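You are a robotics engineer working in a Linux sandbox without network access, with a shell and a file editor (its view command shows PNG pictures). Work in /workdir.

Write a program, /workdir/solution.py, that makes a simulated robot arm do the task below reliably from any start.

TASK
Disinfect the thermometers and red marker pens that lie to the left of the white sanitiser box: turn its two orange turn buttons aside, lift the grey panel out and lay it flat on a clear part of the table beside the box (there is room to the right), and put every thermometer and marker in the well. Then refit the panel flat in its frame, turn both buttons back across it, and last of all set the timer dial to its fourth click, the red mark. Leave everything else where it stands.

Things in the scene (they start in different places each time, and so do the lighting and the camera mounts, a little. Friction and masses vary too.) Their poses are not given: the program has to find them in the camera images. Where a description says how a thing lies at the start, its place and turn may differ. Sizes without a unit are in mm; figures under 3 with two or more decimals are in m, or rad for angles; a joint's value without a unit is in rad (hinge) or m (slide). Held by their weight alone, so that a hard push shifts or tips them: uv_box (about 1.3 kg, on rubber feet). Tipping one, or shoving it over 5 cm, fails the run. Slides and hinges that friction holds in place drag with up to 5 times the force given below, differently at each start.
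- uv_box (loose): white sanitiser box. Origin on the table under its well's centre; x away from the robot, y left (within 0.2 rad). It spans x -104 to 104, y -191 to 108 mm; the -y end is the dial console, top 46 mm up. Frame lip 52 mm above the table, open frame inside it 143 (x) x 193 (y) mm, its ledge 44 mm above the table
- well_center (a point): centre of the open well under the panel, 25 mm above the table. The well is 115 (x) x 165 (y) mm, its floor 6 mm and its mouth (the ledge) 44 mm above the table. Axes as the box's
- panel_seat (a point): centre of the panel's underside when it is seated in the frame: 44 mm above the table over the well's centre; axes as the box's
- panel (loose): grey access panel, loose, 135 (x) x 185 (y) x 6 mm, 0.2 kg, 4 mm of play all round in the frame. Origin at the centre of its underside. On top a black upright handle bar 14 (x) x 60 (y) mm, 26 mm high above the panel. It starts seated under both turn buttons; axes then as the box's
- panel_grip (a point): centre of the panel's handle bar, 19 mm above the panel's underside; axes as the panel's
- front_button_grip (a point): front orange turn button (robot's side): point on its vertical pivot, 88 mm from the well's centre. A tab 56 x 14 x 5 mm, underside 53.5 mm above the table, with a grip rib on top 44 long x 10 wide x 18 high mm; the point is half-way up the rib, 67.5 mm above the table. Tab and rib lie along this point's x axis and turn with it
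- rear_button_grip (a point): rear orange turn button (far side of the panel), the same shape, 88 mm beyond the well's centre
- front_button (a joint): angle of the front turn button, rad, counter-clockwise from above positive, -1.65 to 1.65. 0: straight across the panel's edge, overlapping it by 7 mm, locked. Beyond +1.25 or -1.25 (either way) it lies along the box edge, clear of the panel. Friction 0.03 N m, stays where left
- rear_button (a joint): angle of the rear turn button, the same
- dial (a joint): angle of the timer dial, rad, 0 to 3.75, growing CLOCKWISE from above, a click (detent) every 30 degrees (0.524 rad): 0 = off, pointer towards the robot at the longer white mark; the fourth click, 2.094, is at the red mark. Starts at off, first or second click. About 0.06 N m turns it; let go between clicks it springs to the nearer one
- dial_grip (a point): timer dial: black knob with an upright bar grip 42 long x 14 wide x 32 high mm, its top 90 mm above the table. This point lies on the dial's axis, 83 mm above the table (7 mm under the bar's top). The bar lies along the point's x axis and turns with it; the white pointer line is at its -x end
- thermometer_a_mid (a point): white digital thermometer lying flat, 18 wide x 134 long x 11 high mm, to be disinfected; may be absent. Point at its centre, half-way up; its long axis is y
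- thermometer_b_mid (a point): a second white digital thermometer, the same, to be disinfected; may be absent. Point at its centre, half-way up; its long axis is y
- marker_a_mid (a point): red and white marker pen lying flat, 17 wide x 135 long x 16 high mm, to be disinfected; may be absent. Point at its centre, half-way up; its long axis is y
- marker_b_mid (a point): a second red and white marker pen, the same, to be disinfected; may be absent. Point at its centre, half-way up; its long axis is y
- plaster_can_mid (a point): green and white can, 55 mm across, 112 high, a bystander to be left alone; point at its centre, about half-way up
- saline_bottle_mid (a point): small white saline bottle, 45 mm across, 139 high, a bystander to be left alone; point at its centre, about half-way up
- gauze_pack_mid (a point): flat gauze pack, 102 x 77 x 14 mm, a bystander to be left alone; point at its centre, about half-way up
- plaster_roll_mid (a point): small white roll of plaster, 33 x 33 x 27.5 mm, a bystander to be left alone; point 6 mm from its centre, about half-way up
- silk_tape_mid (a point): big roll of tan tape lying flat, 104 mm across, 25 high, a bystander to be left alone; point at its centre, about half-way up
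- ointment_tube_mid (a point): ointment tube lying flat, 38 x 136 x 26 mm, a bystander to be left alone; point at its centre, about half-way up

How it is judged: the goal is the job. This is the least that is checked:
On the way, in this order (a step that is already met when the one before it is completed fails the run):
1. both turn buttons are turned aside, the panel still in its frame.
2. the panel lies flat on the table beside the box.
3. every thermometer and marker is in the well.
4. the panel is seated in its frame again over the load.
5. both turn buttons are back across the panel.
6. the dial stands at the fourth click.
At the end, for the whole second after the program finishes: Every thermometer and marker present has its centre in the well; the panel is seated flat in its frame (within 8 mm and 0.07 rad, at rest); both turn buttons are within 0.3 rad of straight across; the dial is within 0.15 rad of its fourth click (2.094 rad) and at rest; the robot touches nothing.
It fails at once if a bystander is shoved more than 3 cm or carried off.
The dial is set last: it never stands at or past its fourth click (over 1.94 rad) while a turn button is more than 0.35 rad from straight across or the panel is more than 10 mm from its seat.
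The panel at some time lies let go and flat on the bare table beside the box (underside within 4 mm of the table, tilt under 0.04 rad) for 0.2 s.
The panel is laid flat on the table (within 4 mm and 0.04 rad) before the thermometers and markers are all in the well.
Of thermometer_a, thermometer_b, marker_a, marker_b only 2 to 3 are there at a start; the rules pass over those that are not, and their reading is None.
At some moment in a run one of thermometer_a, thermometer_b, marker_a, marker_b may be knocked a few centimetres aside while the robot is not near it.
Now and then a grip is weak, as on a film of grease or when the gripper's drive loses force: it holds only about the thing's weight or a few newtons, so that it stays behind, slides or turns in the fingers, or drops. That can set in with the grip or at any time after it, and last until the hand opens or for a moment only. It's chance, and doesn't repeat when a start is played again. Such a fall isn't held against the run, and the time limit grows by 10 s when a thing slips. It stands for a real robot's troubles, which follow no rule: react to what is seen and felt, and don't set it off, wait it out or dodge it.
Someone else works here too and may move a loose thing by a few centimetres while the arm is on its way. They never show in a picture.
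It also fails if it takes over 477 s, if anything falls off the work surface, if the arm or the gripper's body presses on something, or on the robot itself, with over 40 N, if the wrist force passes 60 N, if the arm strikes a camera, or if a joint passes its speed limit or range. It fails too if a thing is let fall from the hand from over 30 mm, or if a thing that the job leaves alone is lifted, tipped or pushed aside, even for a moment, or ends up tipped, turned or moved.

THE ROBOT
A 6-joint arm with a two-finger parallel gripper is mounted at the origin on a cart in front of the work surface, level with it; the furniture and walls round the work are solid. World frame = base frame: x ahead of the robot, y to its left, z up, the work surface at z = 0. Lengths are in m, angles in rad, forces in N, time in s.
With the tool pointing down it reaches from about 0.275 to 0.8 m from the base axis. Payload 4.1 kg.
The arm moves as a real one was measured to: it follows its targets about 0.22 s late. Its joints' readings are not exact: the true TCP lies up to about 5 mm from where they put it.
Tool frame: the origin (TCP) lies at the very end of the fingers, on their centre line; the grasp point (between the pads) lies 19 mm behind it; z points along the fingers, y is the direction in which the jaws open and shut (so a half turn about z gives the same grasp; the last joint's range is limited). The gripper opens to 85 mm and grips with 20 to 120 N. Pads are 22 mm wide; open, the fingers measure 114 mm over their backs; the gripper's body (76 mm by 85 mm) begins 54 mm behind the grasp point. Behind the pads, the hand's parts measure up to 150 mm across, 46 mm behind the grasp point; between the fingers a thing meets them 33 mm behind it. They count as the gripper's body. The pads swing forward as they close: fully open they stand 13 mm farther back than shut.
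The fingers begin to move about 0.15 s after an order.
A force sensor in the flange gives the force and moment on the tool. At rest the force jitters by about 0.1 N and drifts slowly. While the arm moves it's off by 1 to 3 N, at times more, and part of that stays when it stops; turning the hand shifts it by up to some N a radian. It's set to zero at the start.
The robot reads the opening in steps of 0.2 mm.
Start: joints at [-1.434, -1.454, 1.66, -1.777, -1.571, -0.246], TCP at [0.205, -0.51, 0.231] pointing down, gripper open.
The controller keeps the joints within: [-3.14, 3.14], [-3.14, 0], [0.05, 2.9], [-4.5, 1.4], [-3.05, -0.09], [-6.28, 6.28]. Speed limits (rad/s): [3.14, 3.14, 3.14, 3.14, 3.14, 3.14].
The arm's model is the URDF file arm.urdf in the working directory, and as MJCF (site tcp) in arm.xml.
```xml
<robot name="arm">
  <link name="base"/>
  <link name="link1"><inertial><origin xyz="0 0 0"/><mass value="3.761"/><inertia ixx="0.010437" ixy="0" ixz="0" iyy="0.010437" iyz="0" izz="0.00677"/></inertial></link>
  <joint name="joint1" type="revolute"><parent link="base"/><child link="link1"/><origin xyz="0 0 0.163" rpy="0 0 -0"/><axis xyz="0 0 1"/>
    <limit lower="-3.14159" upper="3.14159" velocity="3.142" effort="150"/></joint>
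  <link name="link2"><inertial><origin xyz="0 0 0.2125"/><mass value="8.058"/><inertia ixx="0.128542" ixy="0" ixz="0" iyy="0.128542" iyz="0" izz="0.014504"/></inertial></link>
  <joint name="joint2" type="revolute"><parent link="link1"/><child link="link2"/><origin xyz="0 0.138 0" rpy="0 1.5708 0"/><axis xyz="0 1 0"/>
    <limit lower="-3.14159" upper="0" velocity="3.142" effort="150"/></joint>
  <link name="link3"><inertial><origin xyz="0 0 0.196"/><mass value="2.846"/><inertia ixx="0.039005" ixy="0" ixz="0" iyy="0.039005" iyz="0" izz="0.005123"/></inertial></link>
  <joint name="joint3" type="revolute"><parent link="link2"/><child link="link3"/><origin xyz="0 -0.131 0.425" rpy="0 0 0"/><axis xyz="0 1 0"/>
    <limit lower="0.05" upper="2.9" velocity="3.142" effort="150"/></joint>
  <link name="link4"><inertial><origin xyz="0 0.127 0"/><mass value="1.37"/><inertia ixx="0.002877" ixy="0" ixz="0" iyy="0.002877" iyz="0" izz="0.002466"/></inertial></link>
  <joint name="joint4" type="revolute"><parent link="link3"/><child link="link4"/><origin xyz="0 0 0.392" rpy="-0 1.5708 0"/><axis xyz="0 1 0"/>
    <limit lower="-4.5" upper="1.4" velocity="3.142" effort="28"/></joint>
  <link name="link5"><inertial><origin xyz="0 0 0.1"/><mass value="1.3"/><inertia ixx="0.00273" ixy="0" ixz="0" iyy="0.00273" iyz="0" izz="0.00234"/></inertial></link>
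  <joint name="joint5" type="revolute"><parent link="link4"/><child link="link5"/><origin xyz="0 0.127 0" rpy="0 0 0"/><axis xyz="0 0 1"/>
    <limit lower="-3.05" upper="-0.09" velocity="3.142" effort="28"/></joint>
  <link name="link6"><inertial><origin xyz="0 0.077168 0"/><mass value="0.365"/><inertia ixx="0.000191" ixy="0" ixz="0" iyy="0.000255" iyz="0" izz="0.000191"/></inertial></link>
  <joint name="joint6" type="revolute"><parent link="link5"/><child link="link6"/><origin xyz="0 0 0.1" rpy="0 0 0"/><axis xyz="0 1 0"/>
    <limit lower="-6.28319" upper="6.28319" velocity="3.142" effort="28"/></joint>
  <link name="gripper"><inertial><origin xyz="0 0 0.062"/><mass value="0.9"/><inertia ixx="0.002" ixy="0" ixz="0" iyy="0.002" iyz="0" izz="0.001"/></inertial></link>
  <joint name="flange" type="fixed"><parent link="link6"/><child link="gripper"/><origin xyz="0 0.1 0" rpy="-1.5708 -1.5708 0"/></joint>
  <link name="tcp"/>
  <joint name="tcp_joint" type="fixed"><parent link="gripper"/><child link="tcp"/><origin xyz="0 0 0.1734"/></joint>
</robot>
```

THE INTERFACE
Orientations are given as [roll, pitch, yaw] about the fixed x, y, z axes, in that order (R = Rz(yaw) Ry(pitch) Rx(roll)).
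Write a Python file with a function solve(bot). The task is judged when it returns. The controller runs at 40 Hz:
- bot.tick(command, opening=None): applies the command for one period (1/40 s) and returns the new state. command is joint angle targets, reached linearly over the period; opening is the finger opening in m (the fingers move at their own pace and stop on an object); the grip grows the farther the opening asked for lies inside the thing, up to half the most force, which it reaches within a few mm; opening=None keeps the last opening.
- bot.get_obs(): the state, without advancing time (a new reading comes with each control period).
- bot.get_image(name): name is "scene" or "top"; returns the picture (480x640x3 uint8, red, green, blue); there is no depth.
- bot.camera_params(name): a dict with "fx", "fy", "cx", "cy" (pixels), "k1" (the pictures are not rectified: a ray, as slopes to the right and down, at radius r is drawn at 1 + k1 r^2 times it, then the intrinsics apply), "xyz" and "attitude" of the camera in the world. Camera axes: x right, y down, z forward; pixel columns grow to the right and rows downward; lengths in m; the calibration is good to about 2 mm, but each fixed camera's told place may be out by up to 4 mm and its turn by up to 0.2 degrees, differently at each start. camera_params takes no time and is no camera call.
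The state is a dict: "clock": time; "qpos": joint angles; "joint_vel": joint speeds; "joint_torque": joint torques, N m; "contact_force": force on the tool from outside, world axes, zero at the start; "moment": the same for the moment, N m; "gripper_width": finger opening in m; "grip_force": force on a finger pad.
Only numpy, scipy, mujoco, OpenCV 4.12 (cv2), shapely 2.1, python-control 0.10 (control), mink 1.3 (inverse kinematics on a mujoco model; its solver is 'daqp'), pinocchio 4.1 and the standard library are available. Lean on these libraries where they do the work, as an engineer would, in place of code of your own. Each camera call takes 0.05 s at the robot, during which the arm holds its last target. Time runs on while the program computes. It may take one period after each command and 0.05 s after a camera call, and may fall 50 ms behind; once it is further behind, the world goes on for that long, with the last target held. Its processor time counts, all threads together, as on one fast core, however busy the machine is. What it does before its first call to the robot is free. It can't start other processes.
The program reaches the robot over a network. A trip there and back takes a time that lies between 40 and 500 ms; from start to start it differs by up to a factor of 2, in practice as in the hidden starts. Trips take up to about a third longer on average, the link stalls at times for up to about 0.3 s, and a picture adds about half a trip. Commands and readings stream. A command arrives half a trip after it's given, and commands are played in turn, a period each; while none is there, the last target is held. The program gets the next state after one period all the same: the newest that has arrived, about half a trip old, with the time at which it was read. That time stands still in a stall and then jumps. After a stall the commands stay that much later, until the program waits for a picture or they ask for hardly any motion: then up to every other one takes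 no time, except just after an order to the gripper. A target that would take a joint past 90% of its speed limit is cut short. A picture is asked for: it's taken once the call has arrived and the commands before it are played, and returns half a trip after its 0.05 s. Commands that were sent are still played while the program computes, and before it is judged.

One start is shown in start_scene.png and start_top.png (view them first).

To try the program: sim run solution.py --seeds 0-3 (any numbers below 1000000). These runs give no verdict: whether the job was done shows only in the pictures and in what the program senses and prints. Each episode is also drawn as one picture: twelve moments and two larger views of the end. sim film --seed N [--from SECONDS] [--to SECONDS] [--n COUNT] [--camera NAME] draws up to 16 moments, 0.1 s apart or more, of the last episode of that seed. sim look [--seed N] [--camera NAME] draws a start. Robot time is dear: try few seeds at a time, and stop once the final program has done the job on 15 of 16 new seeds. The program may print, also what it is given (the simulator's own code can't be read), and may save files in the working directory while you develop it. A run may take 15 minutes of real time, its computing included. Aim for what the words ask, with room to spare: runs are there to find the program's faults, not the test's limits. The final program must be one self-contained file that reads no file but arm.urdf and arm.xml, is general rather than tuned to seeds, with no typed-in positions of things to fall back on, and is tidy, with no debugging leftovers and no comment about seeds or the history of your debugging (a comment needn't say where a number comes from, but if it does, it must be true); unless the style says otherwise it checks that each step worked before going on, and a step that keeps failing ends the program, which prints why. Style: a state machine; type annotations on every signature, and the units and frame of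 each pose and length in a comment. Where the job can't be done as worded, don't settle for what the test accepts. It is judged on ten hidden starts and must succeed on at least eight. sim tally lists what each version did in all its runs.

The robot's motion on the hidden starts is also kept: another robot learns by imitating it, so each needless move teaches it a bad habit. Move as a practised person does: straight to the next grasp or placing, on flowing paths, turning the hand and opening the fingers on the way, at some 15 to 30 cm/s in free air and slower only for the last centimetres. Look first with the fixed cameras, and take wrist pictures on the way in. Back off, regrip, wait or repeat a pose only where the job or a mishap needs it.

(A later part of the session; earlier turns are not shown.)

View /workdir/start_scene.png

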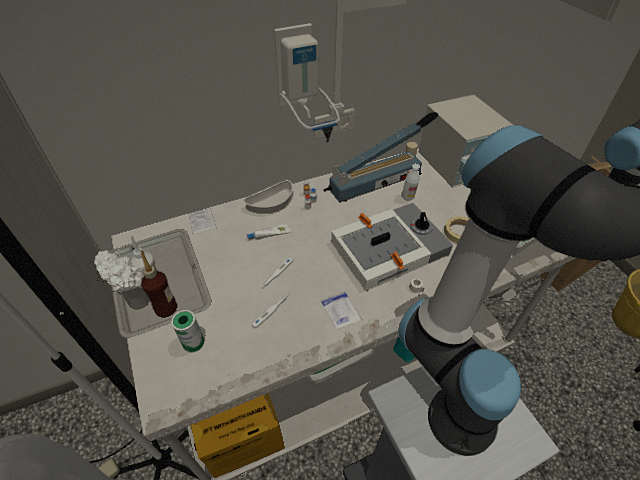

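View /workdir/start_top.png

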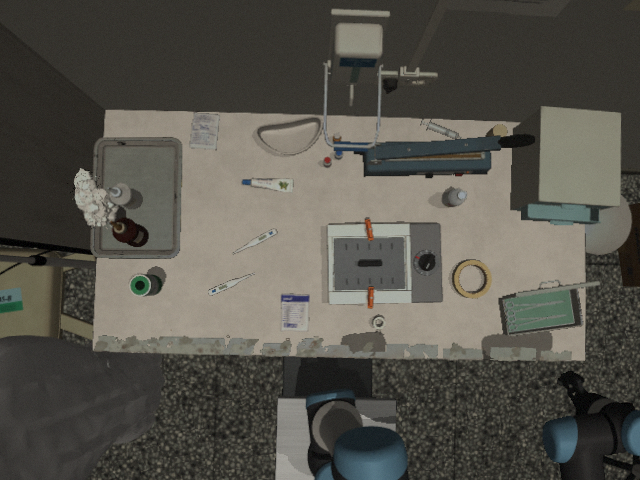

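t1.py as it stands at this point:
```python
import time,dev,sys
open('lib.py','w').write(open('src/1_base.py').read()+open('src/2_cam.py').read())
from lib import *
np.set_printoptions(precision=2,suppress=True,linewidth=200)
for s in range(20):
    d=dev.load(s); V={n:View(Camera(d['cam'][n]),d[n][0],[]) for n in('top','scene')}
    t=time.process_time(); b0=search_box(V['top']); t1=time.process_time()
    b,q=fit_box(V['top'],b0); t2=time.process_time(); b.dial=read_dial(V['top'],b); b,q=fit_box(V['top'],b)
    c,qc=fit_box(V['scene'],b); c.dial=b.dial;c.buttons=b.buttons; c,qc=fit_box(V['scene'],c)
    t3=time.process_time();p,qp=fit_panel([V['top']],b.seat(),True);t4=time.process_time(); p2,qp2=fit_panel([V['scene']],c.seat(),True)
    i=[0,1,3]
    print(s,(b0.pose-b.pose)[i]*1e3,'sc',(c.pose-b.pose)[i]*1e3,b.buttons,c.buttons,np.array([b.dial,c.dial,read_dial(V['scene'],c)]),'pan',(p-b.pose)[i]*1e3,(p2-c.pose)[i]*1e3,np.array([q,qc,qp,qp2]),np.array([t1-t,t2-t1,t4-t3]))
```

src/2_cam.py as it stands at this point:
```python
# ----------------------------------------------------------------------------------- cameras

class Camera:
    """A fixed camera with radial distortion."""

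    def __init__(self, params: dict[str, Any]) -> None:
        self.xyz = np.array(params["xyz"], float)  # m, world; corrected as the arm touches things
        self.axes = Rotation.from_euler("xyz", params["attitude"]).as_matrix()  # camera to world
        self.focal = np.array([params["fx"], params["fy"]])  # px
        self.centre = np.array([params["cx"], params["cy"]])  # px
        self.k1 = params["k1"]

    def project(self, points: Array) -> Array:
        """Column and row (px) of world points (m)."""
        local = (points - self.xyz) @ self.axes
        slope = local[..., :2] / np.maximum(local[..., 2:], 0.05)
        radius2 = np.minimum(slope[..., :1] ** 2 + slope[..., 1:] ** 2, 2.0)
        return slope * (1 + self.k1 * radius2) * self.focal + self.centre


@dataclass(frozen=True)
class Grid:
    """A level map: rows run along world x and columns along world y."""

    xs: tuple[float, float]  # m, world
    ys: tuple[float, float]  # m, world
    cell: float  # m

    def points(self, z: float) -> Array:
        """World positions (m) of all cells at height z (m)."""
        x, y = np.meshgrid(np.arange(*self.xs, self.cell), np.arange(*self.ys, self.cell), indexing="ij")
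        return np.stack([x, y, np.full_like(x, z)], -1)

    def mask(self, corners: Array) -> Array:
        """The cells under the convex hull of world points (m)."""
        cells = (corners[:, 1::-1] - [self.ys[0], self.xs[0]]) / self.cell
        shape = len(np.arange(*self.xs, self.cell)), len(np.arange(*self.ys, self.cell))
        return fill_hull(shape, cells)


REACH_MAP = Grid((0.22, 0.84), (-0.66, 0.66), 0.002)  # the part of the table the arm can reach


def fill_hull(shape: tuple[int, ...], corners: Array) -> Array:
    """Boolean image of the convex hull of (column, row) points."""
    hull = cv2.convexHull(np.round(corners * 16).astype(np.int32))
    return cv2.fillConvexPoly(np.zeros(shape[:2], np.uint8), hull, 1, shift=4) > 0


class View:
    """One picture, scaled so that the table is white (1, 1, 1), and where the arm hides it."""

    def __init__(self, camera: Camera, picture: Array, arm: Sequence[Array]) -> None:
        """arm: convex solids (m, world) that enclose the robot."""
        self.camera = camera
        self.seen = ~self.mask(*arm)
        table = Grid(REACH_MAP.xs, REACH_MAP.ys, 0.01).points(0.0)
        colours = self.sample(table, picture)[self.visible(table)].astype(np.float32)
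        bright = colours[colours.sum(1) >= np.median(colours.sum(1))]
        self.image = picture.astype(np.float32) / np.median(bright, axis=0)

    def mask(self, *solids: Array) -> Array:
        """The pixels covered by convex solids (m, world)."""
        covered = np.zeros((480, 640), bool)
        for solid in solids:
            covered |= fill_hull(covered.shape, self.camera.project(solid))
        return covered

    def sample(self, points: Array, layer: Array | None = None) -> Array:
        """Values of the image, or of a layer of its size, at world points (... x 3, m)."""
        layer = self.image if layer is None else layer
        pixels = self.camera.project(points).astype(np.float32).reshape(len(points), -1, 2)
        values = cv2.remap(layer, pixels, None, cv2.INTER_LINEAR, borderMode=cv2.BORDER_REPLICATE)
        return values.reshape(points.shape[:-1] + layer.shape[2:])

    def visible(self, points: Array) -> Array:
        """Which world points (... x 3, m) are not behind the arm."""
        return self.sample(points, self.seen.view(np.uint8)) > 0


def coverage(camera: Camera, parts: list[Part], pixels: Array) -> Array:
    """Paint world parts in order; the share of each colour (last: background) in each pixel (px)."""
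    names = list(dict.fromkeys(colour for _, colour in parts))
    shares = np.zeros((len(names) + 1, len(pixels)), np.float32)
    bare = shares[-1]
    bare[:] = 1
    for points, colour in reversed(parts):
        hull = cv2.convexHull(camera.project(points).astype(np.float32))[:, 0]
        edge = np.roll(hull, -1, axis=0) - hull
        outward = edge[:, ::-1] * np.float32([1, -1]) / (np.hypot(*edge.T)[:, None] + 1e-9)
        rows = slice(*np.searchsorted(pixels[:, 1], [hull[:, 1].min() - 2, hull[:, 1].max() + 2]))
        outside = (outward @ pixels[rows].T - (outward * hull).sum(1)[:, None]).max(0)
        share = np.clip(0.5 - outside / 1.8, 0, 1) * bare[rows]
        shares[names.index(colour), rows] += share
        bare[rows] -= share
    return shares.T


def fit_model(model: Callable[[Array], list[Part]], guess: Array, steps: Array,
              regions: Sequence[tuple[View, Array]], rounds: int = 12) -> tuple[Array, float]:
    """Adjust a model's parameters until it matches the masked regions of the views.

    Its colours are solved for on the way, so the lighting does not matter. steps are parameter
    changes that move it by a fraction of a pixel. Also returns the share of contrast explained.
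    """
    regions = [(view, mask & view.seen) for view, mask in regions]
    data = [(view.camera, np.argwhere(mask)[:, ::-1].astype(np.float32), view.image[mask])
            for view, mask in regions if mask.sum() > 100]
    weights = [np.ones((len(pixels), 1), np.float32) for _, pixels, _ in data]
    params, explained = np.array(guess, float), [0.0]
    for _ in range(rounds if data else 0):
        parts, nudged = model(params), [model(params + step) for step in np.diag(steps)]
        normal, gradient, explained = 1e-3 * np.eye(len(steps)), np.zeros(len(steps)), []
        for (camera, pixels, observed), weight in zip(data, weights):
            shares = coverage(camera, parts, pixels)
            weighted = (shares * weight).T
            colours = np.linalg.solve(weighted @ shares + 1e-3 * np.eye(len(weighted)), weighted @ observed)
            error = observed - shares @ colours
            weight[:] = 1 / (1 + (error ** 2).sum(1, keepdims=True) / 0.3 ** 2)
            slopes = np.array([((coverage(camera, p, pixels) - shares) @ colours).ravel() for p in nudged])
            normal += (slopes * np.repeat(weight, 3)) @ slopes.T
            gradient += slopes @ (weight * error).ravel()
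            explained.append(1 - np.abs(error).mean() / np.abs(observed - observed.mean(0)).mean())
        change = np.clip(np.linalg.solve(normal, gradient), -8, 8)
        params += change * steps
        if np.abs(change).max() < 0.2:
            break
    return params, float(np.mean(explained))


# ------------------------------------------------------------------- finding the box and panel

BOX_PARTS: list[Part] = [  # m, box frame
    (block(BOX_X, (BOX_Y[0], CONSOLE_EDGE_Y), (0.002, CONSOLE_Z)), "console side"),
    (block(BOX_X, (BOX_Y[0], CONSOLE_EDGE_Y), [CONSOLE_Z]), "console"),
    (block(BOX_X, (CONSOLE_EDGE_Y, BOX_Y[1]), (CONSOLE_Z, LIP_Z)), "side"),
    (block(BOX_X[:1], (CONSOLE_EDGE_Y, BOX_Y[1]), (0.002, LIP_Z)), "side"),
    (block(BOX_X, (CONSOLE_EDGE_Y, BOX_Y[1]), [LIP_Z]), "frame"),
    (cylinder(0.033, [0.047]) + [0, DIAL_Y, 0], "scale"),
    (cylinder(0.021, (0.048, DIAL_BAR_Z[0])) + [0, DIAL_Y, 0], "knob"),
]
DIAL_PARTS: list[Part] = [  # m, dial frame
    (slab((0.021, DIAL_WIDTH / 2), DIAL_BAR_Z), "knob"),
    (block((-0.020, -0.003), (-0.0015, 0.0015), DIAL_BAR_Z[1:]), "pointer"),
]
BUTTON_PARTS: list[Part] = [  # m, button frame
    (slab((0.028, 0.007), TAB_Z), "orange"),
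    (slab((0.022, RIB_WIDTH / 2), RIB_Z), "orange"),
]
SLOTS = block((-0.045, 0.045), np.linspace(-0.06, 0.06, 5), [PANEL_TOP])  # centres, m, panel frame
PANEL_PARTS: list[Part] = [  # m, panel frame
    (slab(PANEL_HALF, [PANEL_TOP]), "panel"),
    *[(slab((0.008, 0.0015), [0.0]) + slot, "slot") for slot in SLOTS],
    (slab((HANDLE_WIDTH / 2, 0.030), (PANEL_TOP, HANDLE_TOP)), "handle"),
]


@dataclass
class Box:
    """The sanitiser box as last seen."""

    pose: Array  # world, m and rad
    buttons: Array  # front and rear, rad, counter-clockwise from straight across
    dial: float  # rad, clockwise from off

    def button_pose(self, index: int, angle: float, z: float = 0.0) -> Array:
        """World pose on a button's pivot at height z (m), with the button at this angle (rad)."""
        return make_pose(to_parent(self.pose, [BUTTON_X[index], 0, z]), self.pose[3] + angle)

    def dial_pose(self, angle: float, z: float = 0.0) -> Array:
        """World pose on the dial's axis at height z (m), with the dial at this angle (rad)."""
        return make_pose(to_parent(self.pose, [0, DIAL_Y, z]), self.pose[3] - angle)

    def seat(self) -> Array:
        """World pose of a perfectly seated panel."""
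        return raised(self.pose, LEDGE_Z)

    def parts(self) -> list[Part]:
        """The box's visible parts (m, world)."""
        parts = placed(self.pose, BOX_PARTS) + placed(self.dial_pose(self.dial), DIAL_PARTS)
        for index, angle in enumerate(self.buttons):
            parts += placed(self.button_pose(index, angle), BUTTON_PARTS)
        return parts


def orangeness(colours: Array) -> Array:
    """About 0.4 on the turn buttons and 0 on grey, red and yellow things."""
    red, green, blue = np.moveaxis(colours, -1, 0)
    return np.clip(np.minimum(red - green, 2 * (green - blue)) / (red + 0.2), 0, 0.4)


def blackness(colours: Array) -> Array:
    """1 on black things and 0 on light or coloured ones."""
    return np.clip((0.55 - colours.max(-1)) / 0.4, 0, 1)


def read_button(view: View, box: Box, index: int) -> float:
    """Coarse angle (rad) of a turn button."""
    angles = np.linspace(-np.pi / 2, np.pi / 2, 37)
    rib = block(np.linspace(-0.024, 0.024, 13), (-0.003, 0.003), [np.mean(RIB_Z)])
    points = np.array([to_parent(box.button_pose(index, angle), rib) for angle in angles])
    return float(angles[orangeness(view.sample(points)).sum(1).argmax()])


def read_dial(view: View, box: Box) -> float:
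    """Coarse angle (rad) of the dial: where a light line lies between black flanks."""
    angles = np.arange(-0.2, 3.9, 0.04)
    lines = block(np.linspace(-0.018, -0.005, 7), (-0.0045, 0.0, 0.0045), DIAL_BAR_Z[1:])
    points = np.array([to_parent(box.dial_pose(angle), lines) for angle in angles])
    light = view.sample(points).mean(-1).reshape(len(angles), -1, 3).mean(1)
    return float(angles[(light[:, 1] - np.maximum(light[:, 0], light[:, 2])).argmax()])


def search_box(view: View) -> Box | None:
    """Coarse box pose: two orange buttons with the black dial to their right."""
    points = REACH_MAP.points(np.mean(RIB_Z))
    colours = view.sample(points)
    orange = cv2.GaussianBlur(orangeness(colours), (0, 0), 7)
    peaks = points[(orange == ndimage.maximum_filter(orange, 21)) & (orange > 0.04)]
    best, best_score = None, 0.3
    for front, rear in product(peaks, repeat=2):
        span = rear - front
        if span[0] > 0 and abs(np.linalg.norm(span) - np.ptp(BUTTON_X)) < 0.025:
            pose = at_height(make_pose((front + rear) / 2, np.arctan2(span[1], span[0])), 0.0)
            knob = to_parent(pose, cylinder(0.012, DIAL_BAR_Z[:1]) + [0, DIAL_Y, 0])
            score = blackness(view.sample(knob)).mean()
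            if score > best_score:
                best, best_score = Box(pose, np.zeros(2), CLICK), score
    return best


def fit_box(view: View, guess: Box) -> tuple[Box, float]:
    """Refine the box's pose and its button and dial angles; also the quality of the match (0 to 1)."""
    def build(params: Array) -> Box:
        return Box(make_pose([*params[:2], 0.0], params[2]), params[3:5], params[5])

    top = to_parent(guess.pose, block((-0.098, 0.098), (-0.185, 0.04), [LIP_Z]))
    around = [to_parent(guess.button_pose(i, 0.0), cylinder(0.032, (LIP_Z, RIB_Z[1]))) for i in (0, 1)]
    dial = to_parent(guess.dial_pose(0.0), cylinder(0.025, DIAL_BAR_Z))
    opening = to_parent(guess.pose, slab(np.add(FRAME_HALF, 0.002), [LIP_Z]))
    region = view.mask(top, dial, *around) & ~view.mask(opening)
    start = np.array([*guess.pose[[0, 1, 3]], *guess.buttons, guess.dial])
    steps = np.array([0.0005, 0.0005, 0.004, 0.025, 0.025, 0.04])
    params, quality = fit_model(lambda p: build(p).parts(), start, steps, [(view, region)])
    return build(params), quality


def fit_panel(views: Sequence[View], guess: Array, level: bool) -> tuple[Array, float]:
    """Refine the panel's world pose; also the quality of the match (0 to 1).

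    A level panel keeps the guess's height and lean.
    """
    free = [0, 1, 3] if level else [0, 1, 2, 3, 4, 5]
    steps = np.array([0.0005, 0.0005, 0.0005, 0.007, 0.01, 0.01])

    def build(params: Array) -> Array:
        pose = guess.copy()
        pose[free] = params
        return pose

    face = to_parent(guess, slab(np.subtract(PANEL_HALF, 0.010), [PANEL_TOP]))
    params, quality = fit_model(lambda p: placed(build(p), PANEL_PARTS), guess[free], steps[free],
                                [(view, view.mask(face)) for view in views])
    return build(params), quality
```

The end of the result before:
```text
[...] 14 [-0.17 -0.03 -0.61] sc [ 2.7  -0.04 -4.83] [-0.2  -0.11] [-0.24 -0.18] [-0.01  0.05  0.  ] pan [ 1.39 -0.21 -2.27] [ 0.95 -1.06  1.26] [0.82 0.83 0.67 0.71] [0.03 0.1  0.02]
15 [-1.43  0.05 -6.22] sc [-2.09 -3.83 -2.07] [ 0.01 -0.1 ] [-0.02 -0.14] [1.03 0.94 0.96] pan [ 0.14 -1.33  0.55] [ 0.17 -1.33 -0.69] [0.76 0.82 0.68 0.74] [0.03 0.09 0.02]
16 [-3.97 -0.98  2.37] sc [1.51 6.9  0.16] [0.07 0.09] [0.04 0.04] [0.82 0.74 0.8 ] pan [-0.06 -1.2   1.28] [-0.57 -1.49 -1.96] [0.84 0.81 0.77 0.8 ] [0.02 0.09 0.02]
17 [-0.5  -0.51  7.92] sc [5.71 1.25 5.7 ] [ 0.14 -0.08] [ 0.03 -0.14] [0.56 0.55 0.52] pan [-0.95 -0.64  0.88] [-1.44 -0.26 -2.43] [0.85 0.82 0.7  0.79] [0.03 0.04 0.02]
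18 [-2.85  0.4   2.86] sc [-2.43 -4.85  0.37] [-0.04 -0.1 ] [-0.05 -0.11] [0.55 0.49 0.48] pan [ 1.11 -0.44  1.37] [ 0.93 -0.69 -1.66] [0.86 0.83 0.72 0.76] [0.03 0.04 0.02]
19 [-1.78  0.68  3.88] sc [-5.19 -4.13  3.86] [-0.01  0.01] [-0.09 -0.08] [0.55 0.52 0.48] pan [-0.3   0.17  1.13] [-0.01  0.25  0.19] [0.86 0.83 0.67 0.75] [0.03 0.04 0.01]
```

```bash
cd /workdir; python3 - <<'E'
p='src/2_cam.py';s=open(p).read()
s=s.replace('''    (slab((0.028, 0.007), TAB_Z), "orange"),
    (slab((0.022, RIB_WIDTH / 2), RIB_Z), "orange"),
''','''    (slab((0.028, 0.007), TAB_Z), "orange side"),
    (slab((0.028, 0.007), TAB_Z[1:]), "orange"),
    (slab((0.022, RIB_WIDTH / 2), RIB_Z), "orange side"),
    (slab((0.022, RIB_WIDTH / 2), RIB_Z[1:]), "orange"),
''');open(p,'w').write(s)
E
OMP_NUM_THREADS=1 python3 t1.py | cut -d c -f2- | head -12
cat > src/4_arm.py <<'E'
# --------------------------------------------------------------------------------------- arm

FAST = 0.28  # m/s, in free air
NEAR = 0.08  # m/s, for the last centimetres
ACCELERATION = 0.9  # m/s^2
TURN_RADIUS = 0.14  # m of path that one radian of turn counts for
TOOL_DOWN = np.diag([1.0, -1.0, -1.0])  # tool axes in a hand pose: x along the pads, y the jaws


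@dataclass
class Waypoint:
    """A corner of a path."""

    pose: Array  # TCP, world, m and rad
    speed: float = FAST  # m/s on the way to it
    blend: float = 0.04  # m; the path rounds the corner within this distance of it
    opening: float | None = None  # m, ordered on the way to it


def plan_path(start: Array, waypoints: Sequence[Waypoint]) -> list[tuple[Array, Waypoint]]:
    """One world pose per period along a rounded path from rest to rest, with the waypoint ahead."""
    scale = np.array([1, 1, 1, TURN_RADIUS, 2 * TURN_RADIUS, 2 * TURN_RADIUS])
    corners, kept = [start * scale], []
    for waypoint in waypoints:
        if np.linalg.norm(waypoint.pose * scale - corners[-1]) > 1e-4:
            corners.append(waypoint.pose * scale)
            kept.append(waypoint)
    if not kept:
        return []
    legs = np.diff(corners, axis=0)
    lengths = np.linalg.norm(legs, axis=1)
    blends = np.array([0.0, *[waypoint.blend for waypoint in kept[:-1]], 0.0])
    room = np.minimum(1, lengths / (blends[:-1] + blends[1:] + 1e-9))
    blends[1:-1] *= np.minimum(room[:-1], room[1:])

    points, owners = [corners[0]], [0]
    for i, leg in enumerate(legs):
        entry = corners[i + 1] - leg / lengths[i] * blends[i + 1]
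        straight = np.linalg.norm(entry - points[-1])
        if straight > 1e-5:
            count = int(straight / 0.001) + 4
            points += list(np.linspace(points[-1], entry, count + 1)[1:])
            owners += [i] * count
        if blends[i + 1] > 0:
            leave = corners[i + 1] + legs[i + 1] / lengths[i + 1] * blends[i + 1]
            u = np.linspace(0, 1, 41)[1:, None]
            points += list((1 - u) ** 2 * entry + 2 * u * (1 - u) * corners[i + 1] + u ** 2 * leave)
            owners += [i] * 30 + [i + 1] * 10

    steps = np.diff(points, axis=0)
    step_lengths = np.linalg.norm(steps, axis=1) + 1e-12
    bend = np.linalg.norm(np.diff(steps / step_lengths[:, None], axis=0), axis=1) / step_lengths[1:]
    speeds = np.array([kept[owner].speed for owner in owners])
    speeds[1:-1] = np.minimum(speeds[1:-1], np.sqrt(1.5 * ACCELERATION / (bend + 1e-9)))
    speeds[[0, -1]] = 0.0
    for i, length in enumerate(step_lengths):
        speeds[i + 1] = min(speeds[i + 1], (speeds[i] ** 2 + 2 * ACCELERATION * length) ** 0.5)
    for i, length in reversed(list(enumerate(step_lengths))):
        speeds[i] = min(speeds[i], (speeds[i + 1] ** 2 + 2 * ACCELERATION * length) ** 0.5)
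    times = np.concatenate([[0.0], np.cumsum(2 * step_lengths / (speeds[:-1] + speeds[1:]))])
    ticks = np.linspace(0, times[-1], int(times[-1] / PERIOD) + 2)[1:]
    poses = np.column_stack([np.interp(ticks, times, axis) for axis in np.transpose(points)]) / scale
    return [(pose, kept[owners[i]]) for pose, i in zip(poses, np.searchsorted(times[:-1], ticks))]


class Arm:
    """Streams TCP poses to the robot and keeps its readings."""

    def __init__(self, bot: Any) -> None:
        self.bot = bot
        self.model = mujoco.MjModel.from_xml_path("arm.xml")
        self.readings = [bot.get_obs()]
        self.ordered = mink.Configuration(self.model, np.array(self.readings[0]["qpos"]))
        self.sensed = mink.Configuration(self.model)
        self.task = mink.FrameTask("tcp", "site", position_cost=1.0, orientation_cost=0.3)
        self.limits = [mink.ConfigurationLimit(self.model)]
        tool = self.ordered.get_transform_frame_to_world("tcp", "site")
        self.pose = make_pose(tool.translation(), tool.rotation().compute_yaw_radians())  # ordered, world
        self.opening = self.width  # m, as ordered

    @property
    def width(self) -> float:
        """Measured opening (m)."""
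        return self.readings[-1]["gripper_width"]

    def force(self, count: int = 3) -> Array:
        """Force on the tool (N, world), averaged over the last readings."""
        return np.mean([reading["contact_force"] for reading in self.readings[-count:]], axis=0)

    def position(self, index: int = -1) -> Array:
        """Measured TCP position (m, world) in one of the readings."""
        self.sensed.update(np.array(self.readings[index]["qpos"]))
        return self.sensed.data.site("tcp").xpos.copy()

    def step(self, pose: Array | None = None, opening: float | None = None) -> None:
        """Order a TCP pose (world) and an opening (m) for one period; None keeps the last."""
        if pose is not None:
            attitude = mink.SO3.from_matrix(rotation(pose) @ TOOL_DOWN)
            self.task.set_target(mink.SE3.from_rotation_and_translation(attitude, pose[:3]))
            for _ in range(2):
                change = mink.solve_ik(self.ordered, [self.task], 1.0, "daqp", 1e-6, limits=self.limits)
                self.ordered.integrate_inplace(change, 1.0)
            self.pose = pose.copy()
        if opening is not None:
            self.opening = opening
        reading = self.bot.tick(self.ordered.q, opening)
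        if reading["clock"] > self.readings[-1]["clock"]:
            self.readings.append(reading)

    def move(self, *waypoints: Waypoint, until: Callable[[], bool] | None = None) -> bool:
        """Follow a path; False if it was broken off because the condition came true."""
        path = plan_path(self.pose, waypoints)
        for pose, waypoint in path:
            self.step(pose, waypoint.opening)
            if until is not None and until():
                return False
        return True

    def settle(self) -> None:
        """Hold still until the readings show that the arm has arrived."""
        for _ in range(int(2.0 / PERIOD)):
            if np.linalg.norm(self.position() - self.pose[:3]) < 0.0005:
                return
            self.step()


E
cat > src/exp1.py <<'E'
import pickle,time
def solve(bot):
    arm=Arm(bot); cams={n:Camera(bot.camera_params(n)) for n in('top','scene')}
    log=[];pics=[]; st=arm.step
    def step(pose=None,opening=None):
        st(pose,opening); r=arm.readings[-1]; log.append([r['clock'],*arm.pose[:4],arm.opening,*arm.position(),r['gripper_width'],r['grip_force'],*r['contact_force'],*r['moment']])
    arm.step=step
    def look(n):
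        im=bot.get_image(n); pics.append(im); return View(cams[n],im,[])
    def hold(t,o=None):
        for _ in range(int(t*40)): arm.step(None,o)
    v=look('top'); b=search_box(v); b,_=fit_box(v,b); b.dial=read_dial(v,b); b,_=fit_box(v,b)
    c,_=fit_box(look('scene'),b); print(arm.pose,b,c)
    b.pose=(b.pose+c.pose)/2
    g=b.button_pose(0,b.buttons[0],.065); g[3]=arm.pose[3]+wrap(g[3]-arm.pose[3],np.pi)
    t=time.process_time();n=len(log)
    arm.move(Waypoint(at_height(g,.15),opening=.036),Waypoint(g,NEAR)); print((time.process_time()-t)/len(log)); hold(1)
    look('scene');look('top')
    for w in np.arange(.036,.004,-.0003): arm.step(None,w)
    hold(1); g2=g.copy(); g2[3]+=1.5-b.buttons[0]
    arm.move(Waypoint(g2,.1)); hold(1); hold(1,.03)
    arm.move(Waypoint(at_height(g2,.12)));hold(.3)
    print(fit_box(look('scene'),Box(c.pose,np.array([1.5,c.buttons[1]]),c.dial)))
    # stiffness on the panel's top
    p=make_pose(to_parent(b.pose,[0,0,.058]),g2[3])
    arm.move(Waypoint(at_height(p,.12),opening=.036),Waypoint(p,NEAR)); hold(1); f0=arm.force(8)
    arm.move(Waypoint(at_height(p,.040),.003),until=lambda:arm.force(2)[2]-f0[2]>2); hold(.3)
    arm.move(Waypoint(p,NEAR)); hold(.5);look('scene');look('top'); hold(1.5,0.0); hold(1.5,.036)
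    arm.move(Waypoint(at_height(p,.15)),Waypoint(make_pose([.48,.33,.15],p[3])),Waypoint(make_pose([.48,.33,.07],p[3]))); hold(.5);look('scene');look('top')
    arm.move(Waypoint(make_pose([.48,.33,.2],p[3])),Waypoint(make_pose([.54,-.4,.2],p[3])),Waypoint(make_pose([.54,-.4,.1],p[3]))); hold(.5);look('scene');look('top')
    pickle.dump((np.array(log),pics),open('/workdir/data/exp.pkl','wb'))
E
cat src/1_base.py src/2_cam.py src/4_arm.py src/exp1.py > exp.py; time sim run exp.py --seeds 2
cat > plot.py <<'E'
import pickle,numpy as np,matplotlib.pyplot as P,dev,sys
L,pics=pickle.load(open('data/exp.pkl','rb'))
t=np.arange(len(L))/40
f,a=P.subplots(5,figsize=(20,13),sharex=True)
a[0].plot(t,L[:,[3,8]]);a[0].plot(t,L[:,4]/20);a[1].plot(t,L[:,[5,9]]);a[2].plot(t,L[:,10]);a[3].plot(t,L[:,11:14]);a[4].plot(t,L[:,14:17])
for x in a:x.grid()
P.tight_layout();P.savefig('m.png')
dev.save('m2.png',np.vstack([np.hstack(pics[i:i+3]) for i in (2,5,8)]))
E
python3 plot.py
```

View /workdir/m.png

View /workdir/m2.png

```text
 [-5.64 -1.68 -1.47] [ 0.16 -0.18] [ 0.1  -0.17] [0.52 0.5  0.48] pan [ 0.89  0.26 -0.3 ] [-1.7   0.93  0.9 ] [0.9  0.73 0.69 0.74] [0.04 0.13 0.01]
 [ 2.79 -2.78  1.6 ] [-0.13  0.12] [-0.15  0.02] [-0.02  0.11  0.08] pan [-0.55 -0.88  3.76] [-0.65 -0.75  5.7 ] [0.87 0.82 0.68 0.76] [0.02 0.15 0.02]
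 [-6.64  6.38  6.31] [0.18 0.13] [0.15 0.09] [0.56 0.51 0.48] pan [0.26 0.09 0.65] [-0.05 -0.3  -2.83] [0.85 0.79 0.73 0.72] [0.02 0.09 0.01]
 [2.95 3.87 1.84] [ 0.1 -0.1] [ 0.02 -0.13] [1.07 1.01 1.04] pan [-0.48 -0.05 -0.1 ] [-0.36 -0.34 -1.33] [0.83 0.81 0.64 0.73] [0.03 0.14 0.01]
 [ 2.83 -0.19 10.94] [0.19 0.02] [ 0.1  -0.02] [1.04 0.97 0.96] pan [ 0.03 -0.45  1.18] [ 0.14 -0.61 -1.55] [0.85 0.84 0.78 0.81] [0.03 0.06 0.01]
 [4.11 0.24 9.48] [-0.02  0.2 ] [-0.12  0.09] [0.51 0.53 0.52] pan [-0.92 -0.74  2.64] [-0.08 -0.21 -1.8 ] [0.82 0.83 0.73 0.74] [0.02 0.1  0.02]
 [3.96 1.82 3.18] [0.11 0.19] [0.02 0.1 ] [0.02 0.11 0.04] pan [ 0.74  0.03 -0.42] [ 0.36  0.26 -0.86] [0.83 0.8  0.74 0.8 ] [0.03 0.14 0.02]
 [-6.16  1.27  0.67] [-0.15 -0.03] [-0.19 -0.12] [0.52 0.53 0.56] pan [-0.28  0.37  1.  ] [-0.44  0.16 -0.81] [0.88 0.85 0.68 0.76] [0.02 0.08 0.01]
 [ 7.39 -1.09  2.41] [0.04 0.07] [-0.08 -0.01] [0.5  0.54 0.52] pan [ 1.04 -0.7   0.12] [ 1.2  -0.18  1.32] [0.83 0.8  0.72 0.73] [0.03 0.05 0.01]
 [-6.77  1.16  3.38] [0.1  0.06] [ 0.03 -0.03] [1.08 0.97 1.  ] pan [0.04 0.61 0.12] [-0.86  0.57  3.01] [0.8  0.82 0.71 0.78] [0.02 0.13 0.01]
 [ 1.31 -1.69  1.44] [0.22 0.16] [0.11 0.04] [1.02 0.99 1.  ] pan [ 0.   -1.4   2.18] [ 0.02 -0.73  2.89] [0.85 0.78 0.63 0.74] [0.02 0.11 0.02]
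 [ 1.27  2.25 -1.07] [-0.17 -0.14] [-0.11 -0.13] [1.08 1.07 1.08] pan [-0.8   1.35 -1.24] [-1.27  0.56  2.75] [0.79 0.75 0.62 0.7 ] [0.02 0.15 0.02]
seed 2: ran (37.63 s, 0.26 s of it while the program computed)
  peaks (forces smoothed over 0.04 s; joint_speed as a share of its limit): {'wrist_N': 48.27, 'joint_speed': 0.22}; upsets: ['thermometer_b was moved 19 mm at 29.2 s']
  printed:
    [ 0.20543806 -0.51016823  0.23129953 -1.18799633  0.          0.        ] Box(pose=array([ 0.54729802, -0.07295972,  0.        , -0.16350921,  0.        ,
            0.        ]), buttons=array([0.18377973, 0.13401515]), dial=np.float64(0.555506065145603)) Box(pose=array([ 0.54053426, -0.06674493,  0.        , -0.1554062 ,  0.        ,
            0.        ]), buttons=array([0.09441746, 0.01295274]), dial=np.float64(0.5091378349605695))
    0.0015953716341463415
    (Box(pose=array([ 0.54024951, -0.06654039,  0.        , -0.15374377,  0.        ,
            0.        ]), buttons=array([1.54077759, 0.04807315]), dial=np.float64(1.1831474580241295)), 0.2259841300948513)
seed 2 drawn, picture: /workdir/pics/film_21_2.png
1 run

real	1m9.906s
user	0m0.039s
sys	0m0.008s
```

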